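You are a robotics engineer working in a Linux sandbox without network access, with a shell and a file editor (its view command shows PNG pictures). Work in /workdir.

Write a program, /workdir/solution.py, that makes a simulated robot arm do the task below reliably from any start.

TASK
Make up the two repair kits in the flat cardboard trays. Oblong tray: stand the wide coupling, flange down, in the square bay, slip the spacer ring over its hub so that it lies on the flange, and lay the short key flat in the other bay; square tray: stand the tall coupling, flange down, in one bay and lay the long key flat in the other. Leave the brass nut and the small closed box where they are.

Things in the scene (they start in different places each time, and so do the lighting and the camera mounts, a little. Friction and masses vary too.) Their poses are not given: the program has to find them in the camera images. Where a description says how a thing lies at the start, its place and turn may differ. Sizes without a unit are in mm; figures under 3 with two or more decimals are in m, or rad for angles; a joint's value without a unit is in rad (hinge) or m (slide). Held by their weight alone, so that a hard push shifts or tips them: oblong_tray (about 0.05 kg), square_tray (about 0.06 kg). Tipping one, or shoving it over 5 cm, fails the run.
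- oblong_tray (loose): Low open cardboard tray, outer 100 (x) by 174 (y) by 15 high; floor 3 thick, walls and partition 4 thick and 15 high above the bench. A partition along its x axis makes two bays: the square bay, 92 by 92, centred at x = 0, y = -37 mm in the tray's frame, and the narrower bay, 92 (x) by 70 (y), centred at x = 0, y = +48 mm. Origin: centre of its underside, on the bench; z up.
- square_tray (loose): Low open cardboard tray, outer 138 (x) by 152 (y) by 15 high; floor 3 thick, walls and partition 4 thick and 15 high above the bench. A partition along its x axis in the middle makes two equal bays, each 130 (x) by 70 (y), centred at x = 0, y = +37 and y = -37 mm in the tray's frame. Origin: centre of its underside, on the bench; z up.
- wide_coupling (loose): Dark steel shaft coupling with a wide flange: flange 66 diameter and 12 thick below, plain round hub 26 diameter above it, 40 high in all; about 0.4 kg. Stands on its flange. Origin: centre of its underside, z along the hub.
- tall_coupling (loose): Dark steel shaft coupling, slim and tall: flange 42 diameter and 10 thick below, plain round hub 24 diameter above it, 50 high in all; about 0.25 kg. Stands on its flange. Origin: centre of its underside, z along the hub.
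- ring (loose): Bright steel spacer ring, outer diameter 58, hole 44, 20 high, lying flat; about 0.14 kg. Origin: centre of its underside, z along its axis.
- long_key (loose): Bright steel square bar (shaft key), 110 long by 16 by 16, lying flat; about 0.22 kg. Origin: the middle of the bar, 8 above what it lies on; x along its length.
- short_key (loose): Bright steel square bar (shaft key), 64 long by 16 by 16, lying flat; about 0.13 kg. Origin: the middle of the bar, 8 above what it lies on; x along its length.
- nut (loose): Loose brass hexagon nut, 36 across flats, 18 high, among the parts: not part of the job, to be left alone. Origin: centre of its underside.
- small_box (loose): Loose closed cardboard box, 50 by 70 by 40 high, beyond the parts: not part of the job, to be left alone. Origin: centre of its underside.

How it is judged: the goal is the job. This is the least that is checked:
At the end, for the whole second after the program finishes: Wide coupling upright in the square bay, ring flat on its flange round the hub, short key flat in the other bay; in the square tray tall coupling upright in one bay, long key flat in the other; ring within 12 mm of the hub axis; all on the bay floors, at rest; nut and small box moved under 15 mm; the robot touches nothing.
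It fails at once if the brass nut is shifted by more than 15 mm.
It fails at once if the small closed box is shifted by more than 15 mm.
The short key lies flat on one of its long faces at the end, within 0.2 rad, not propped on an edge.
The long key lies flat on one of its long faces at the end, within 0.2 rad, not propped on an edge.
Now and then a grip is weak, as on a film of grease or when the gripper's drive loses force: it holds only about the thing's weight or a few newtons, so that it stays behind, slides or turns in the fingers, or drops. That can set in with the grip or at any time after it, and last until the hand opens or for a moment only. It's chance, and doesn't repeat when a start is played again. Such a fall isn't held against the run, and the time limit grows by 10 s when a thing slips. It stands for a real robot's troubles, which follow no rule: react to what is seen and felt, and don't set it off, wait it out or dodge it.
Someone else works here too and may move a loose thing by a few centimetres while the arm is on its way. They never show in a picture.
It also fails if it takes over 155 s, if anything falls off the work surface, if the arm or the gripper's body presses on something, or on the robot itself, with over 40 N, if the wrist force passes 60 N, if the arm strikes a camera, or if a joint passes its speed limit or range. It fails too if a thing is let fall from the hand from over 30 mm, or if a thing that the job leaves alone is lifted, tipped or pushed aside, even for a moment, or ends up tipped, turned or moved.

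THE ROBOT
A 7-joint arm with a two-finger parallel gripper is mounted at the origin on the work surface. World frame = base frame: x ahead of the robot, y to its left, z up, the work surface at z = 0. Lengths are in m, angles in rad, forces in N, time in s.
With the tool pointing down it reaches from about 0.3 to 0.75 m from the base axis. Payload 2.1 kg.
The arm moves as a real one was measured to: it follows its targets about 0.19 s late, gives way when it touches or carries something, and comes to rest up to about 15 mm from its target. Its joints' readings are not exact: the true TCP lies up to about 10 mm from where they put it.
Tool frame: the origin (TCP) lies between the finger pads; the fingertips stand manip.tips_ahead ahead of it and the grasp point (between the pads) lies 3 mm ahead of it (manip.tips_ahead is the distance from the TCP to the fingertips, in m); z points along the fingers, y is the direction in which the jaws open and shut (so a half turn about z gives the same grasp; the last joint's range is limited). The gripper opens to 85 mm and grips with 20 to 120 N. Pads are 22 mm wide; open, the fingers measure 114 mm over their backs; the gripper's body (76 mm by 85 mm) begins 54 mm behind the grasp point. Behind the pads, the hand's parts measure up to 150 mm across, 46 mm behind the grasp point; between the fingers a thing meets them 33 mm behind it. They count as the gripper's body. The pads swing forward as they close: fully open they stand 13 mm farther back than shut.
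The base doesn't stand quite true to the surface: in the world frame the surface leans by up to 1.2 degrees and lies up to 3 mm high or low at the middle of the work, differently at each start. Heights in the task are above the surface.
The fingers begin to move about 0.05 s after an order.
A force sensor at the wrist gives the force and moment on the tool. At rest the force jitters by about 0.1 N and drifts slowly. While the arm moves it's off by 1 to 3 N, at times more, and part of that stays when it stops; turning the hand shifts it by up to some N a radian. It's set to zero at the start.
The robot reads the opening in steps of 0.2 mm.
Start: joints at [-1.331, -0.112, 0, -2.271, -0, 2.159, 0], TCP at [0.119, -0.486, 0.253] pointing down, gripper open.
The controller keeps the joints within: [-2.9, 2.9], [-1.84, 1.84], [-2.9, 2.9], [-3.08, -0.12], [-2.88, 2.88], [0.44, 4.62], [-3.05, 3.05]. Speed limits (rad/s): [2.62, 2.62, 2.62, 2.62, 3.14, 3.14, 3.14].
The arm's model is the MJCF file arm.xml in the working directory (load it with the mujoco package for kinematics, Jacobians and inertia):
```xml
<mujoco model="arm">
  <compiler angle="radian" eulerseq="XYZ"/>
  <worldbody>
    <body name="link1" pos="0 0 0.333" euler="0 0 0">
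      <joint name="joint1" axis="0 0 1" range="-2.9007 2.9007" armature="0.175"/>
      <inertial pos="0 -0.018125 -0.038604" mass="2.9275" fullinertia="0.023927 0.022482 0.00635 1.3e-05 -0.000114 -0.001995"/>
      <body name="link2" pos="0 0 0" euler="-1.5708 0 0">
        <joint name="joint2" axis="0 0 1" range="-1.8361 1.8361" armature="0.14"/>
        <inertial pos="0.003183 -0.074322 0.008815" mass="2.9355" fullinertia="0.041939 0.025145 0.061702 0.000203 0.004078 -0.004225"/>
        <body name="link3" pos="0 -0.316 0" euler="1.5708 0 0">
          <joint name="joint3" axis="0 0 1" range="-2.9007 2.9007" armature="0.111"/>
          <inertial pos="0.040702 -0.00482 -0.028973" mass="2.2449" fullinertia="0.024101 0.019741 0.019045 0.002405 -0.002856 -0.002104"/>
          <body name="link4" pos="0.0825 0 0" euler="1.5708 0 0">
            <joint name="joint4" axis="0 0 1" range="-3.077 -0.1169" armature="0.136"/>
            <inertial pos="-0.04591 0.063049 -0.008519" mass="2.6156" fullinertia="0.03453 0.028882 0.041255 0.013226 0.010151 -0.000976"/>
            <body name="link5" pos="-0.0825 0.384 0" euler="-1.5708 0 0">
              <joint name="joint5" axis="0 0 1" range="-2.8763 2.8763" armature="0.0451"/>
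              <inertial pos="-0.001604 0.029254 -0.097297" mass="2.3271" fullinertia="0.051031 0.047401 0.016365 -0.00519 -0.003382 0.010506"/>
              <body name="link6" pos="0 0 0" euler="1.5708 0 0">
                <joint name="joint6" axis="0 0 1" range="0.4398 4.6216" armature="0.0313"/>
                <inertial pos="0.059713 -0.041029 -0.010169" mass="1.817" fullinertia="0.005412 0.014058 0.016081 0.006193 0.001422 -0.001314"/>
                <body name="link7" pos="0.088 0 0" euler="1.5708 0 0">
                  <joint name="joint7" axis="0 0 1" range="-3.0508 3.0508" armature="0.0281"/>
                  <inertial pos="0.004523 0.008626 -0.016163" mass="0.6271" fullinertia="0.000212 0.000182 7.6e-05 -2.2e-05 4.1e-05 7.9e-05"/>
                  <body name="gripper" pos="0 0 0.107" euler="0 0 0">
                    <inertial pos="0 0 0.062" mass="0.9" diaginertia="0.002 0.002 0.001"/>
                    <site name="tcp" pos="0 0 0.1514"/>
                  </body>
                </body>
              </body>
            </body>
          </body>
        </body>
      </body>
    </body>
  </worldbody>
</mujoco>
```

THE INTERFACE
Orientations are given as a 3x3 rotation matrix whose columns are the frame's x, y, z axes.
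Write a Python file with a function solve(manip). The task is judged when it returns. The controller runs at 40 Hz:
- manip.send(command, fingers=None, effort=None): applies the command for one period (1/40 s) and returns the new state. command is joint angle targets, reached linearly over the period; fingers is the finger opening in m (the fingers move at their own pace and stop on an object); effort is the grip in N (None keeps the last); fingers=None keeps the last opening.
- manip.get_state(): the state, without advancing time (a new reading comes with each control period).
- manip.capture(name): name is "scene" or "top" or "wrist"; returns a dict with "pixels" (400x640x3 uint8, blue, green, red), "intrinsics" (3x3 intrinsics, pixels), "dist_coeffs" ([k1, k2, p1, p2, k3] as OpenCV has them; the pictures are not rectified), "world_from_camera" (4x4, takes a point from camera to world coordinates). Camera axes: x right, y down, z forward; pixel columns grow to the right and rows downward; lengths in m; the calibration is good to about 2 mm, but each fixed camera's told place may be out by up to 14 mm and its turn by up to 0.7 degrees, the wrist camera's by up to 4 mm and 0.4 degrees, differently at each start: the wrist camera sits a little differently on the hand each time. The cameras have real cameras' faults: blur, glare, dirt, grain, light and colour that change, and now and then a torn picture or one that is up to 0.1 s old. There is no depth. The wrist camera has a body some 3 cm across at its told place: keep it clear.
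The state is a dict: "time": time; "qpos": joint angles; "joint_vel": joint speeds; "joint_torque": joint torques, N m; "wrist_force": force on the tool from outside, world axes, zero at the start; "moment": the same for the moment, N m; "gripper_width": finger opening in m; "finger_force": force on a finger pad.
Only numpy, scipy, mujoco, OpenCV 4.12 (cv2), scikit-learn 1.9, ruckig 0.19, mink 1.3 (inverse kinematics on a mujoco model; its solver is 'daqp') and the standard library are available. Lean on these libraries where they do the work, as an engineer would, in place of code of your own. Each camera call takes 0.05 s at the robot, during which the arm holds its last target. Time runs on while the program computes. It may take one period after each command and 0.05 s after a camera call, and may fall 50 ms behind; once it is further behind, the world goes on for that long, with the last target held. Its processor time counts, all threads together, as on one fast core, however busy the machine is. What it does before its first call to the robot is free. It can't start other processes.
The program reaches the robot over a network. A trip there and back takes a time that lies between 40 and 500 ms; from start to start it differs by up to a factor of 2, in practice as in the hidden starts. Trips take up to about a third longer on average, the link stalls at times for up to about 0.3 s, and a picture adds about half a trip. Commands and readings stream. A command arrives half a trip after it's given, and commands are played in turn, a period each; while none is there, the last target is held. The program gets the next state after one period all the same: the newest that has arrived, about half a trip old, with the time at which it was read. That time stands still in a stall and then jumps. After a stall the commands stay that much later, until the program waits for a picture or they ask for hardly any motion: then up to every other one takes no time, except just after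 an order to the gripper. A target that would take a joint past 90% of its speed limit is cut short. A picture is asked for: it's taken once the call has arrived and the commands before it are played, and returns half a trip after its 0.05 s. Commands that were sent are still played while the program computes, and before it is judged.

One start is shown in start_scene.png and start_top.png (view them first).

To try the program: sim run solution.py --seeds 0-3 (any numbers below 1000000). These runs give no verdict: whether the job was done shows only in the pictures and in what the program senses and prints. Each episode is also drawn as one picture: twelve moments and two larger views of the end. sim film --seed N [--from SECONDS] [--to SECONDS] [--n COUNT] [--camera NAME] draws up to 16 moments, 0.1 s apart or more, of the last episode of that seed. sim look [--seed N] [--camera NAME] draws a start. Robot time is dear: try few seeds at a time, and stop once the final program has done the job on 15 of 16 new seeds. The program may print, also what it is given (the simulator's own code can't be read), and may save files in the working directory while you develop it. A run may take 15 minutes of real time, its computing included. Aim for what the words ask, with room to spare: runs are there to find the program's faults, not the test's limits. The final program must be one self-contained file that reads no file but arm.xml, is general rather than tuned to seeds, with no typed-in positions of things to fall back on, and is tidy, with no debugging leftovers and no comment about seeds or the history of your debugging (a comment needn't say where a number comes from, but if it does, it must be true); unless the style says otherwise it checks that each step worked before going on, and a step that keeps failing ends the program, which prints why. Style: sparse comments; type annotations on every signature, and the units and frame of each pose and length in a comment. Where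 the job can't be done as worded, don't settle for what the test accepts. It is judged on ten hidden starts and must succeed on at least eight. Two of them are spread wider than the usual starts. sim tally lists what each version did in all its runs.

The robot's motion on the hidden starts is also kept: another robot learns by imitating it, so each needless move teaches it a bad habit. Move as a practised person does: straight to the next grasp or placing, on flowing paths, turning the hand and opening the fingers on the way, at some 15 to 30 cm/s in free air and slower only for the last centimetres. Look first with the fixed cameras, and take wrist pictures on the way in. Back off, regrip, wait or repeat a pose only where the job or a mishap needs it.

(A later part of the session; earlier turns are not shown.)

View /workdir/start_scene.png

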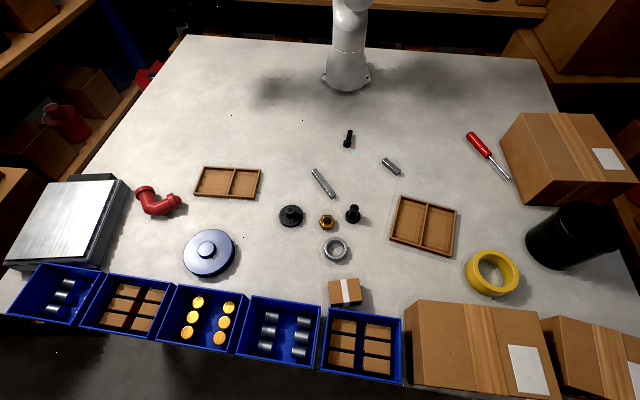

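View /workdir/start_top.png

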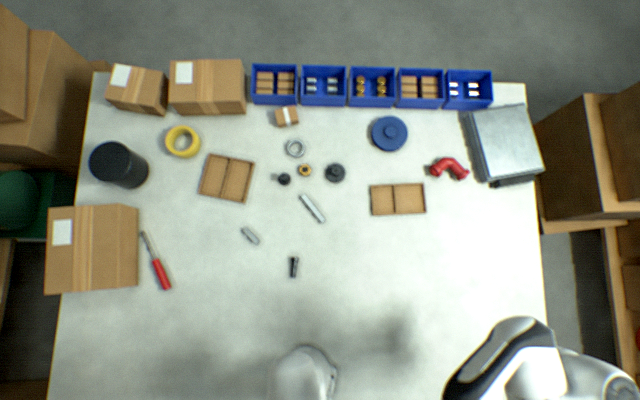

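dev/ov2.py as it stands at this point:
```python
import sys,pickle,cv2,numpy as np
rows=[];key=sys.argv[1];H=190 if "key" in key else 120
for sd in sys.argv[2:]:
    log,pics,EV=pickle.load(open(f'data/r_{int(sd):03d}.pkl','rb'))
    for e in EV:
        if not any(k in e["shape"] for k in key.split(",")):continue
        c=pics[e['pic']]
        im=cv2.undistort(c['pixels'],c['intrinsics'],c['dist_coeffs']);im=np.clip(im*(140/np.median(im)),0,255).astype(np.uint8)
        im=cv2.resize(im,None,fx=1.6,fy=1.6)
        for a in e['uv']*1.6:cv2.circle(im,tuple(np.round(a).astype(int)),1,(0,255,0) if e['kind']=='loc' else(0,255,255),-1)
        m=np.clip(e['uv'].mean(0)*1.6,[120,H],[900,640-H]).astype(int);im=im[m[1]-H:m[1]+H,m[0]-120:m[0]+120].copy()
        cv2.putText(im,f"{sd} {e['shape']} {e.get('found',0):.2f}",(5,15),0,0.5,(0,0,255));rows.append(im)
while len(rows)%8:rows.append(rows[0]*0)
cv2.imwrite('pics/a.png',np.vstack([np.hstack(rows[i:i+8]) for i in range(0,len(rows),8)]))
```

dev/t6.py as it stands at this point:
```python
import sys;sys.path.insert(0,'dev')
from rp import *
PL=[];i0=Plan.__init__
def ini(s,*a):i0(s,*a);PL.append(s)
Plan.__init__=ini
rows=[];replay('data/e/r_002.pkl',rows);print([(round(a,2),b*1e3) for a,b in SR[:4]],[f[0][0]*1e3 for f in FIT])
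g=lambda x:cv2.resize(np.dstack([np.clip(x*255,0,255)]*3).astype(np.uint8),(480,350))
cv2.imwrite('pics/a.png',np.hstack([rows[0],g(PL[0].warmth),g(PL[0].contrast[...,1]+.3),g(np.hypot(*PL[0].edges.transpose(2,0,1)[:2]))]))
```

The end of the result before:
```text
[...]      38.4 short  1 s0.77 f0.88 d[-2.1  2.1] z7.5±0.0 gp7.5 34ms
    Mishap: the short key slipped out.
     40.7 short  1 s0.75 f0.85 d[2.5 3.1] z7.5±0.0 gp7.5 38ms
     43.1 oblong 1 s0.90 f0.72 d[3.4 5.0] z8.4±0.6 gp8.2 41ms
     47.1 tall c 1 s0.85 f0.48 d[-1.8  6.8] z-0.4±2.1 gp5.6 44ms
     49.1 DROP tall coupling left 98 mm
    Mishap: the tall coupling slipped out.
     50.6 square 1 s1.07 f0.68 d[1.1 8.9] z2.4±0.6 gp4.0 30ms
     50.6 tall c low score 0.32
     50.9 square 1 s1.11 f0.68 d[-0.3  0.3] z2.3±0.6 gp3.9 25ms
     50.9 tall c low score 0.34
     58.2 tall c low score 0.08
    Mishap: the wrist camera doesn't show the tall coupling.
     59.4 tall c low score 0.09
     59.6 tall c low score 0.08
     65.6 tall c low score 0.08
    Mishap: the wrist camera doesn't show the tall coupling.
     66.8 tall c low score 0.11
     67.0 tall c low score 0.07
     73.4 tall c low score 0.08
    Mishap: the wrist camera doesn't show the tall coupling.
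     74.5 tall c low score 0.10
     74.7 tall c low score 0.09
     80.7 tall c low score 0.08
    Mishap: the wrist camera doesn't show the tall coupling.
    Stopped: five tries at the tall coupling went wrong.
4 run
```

```bash
cd /workdir; mkdir -p data/d; cp data/r_009.pkl data/r_01[0-2].pkl data/d/; cat > dev/ov3.py <<'E'
import sys,pickle,cv2,numpy as np
rows=[]
for a in sys.argv[1:]:
    sd,ts=a.split(':')
    log,pics,EV=pickle.load(open(f'data/r_{int(sd):03d}.pkl','rb'))
    for t in map(float,ts.split(',')):
        k=min((k for k in range(len(pics)) if pics[k]['name']=='wrist'),key=lambda k:abs(pics[k]['state']['time']-t+0.08));c=pics[k]
        im=cv2.undistort(c['pixels'],c['intrinsics'],c['dist_coeffs']);im=np.clip(im*(140/np.median(im)),0,255).astype(np.uint8)
        for e in EV:
            if e['pic']==k:
                for p in e['uv']:cv2.circle(im,tuple(np.round(p).astype(int)),0,(0,255,0),-1)
        cv2.putText(im,f"{sd} {t}",(120,50),0,0.5,(0,0,255));rows.append(im[30:380,110:590])
while len(rows)%4:rows.append(rows[0]*0)
cv2.imwrite('pics/a.png',np.vstack([np.hstack(rows[i:i+4]) for i in range(0,len(rows),4)]))
E
python dev/ov3.py 9:7.7,8.6,19.5,40.7,48.8 10:44.5,45.6,54 11:9.2,31.4,52.7,55.3 12:10,17.2,38.4,50.6
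```

View /workdir/pics/a.png

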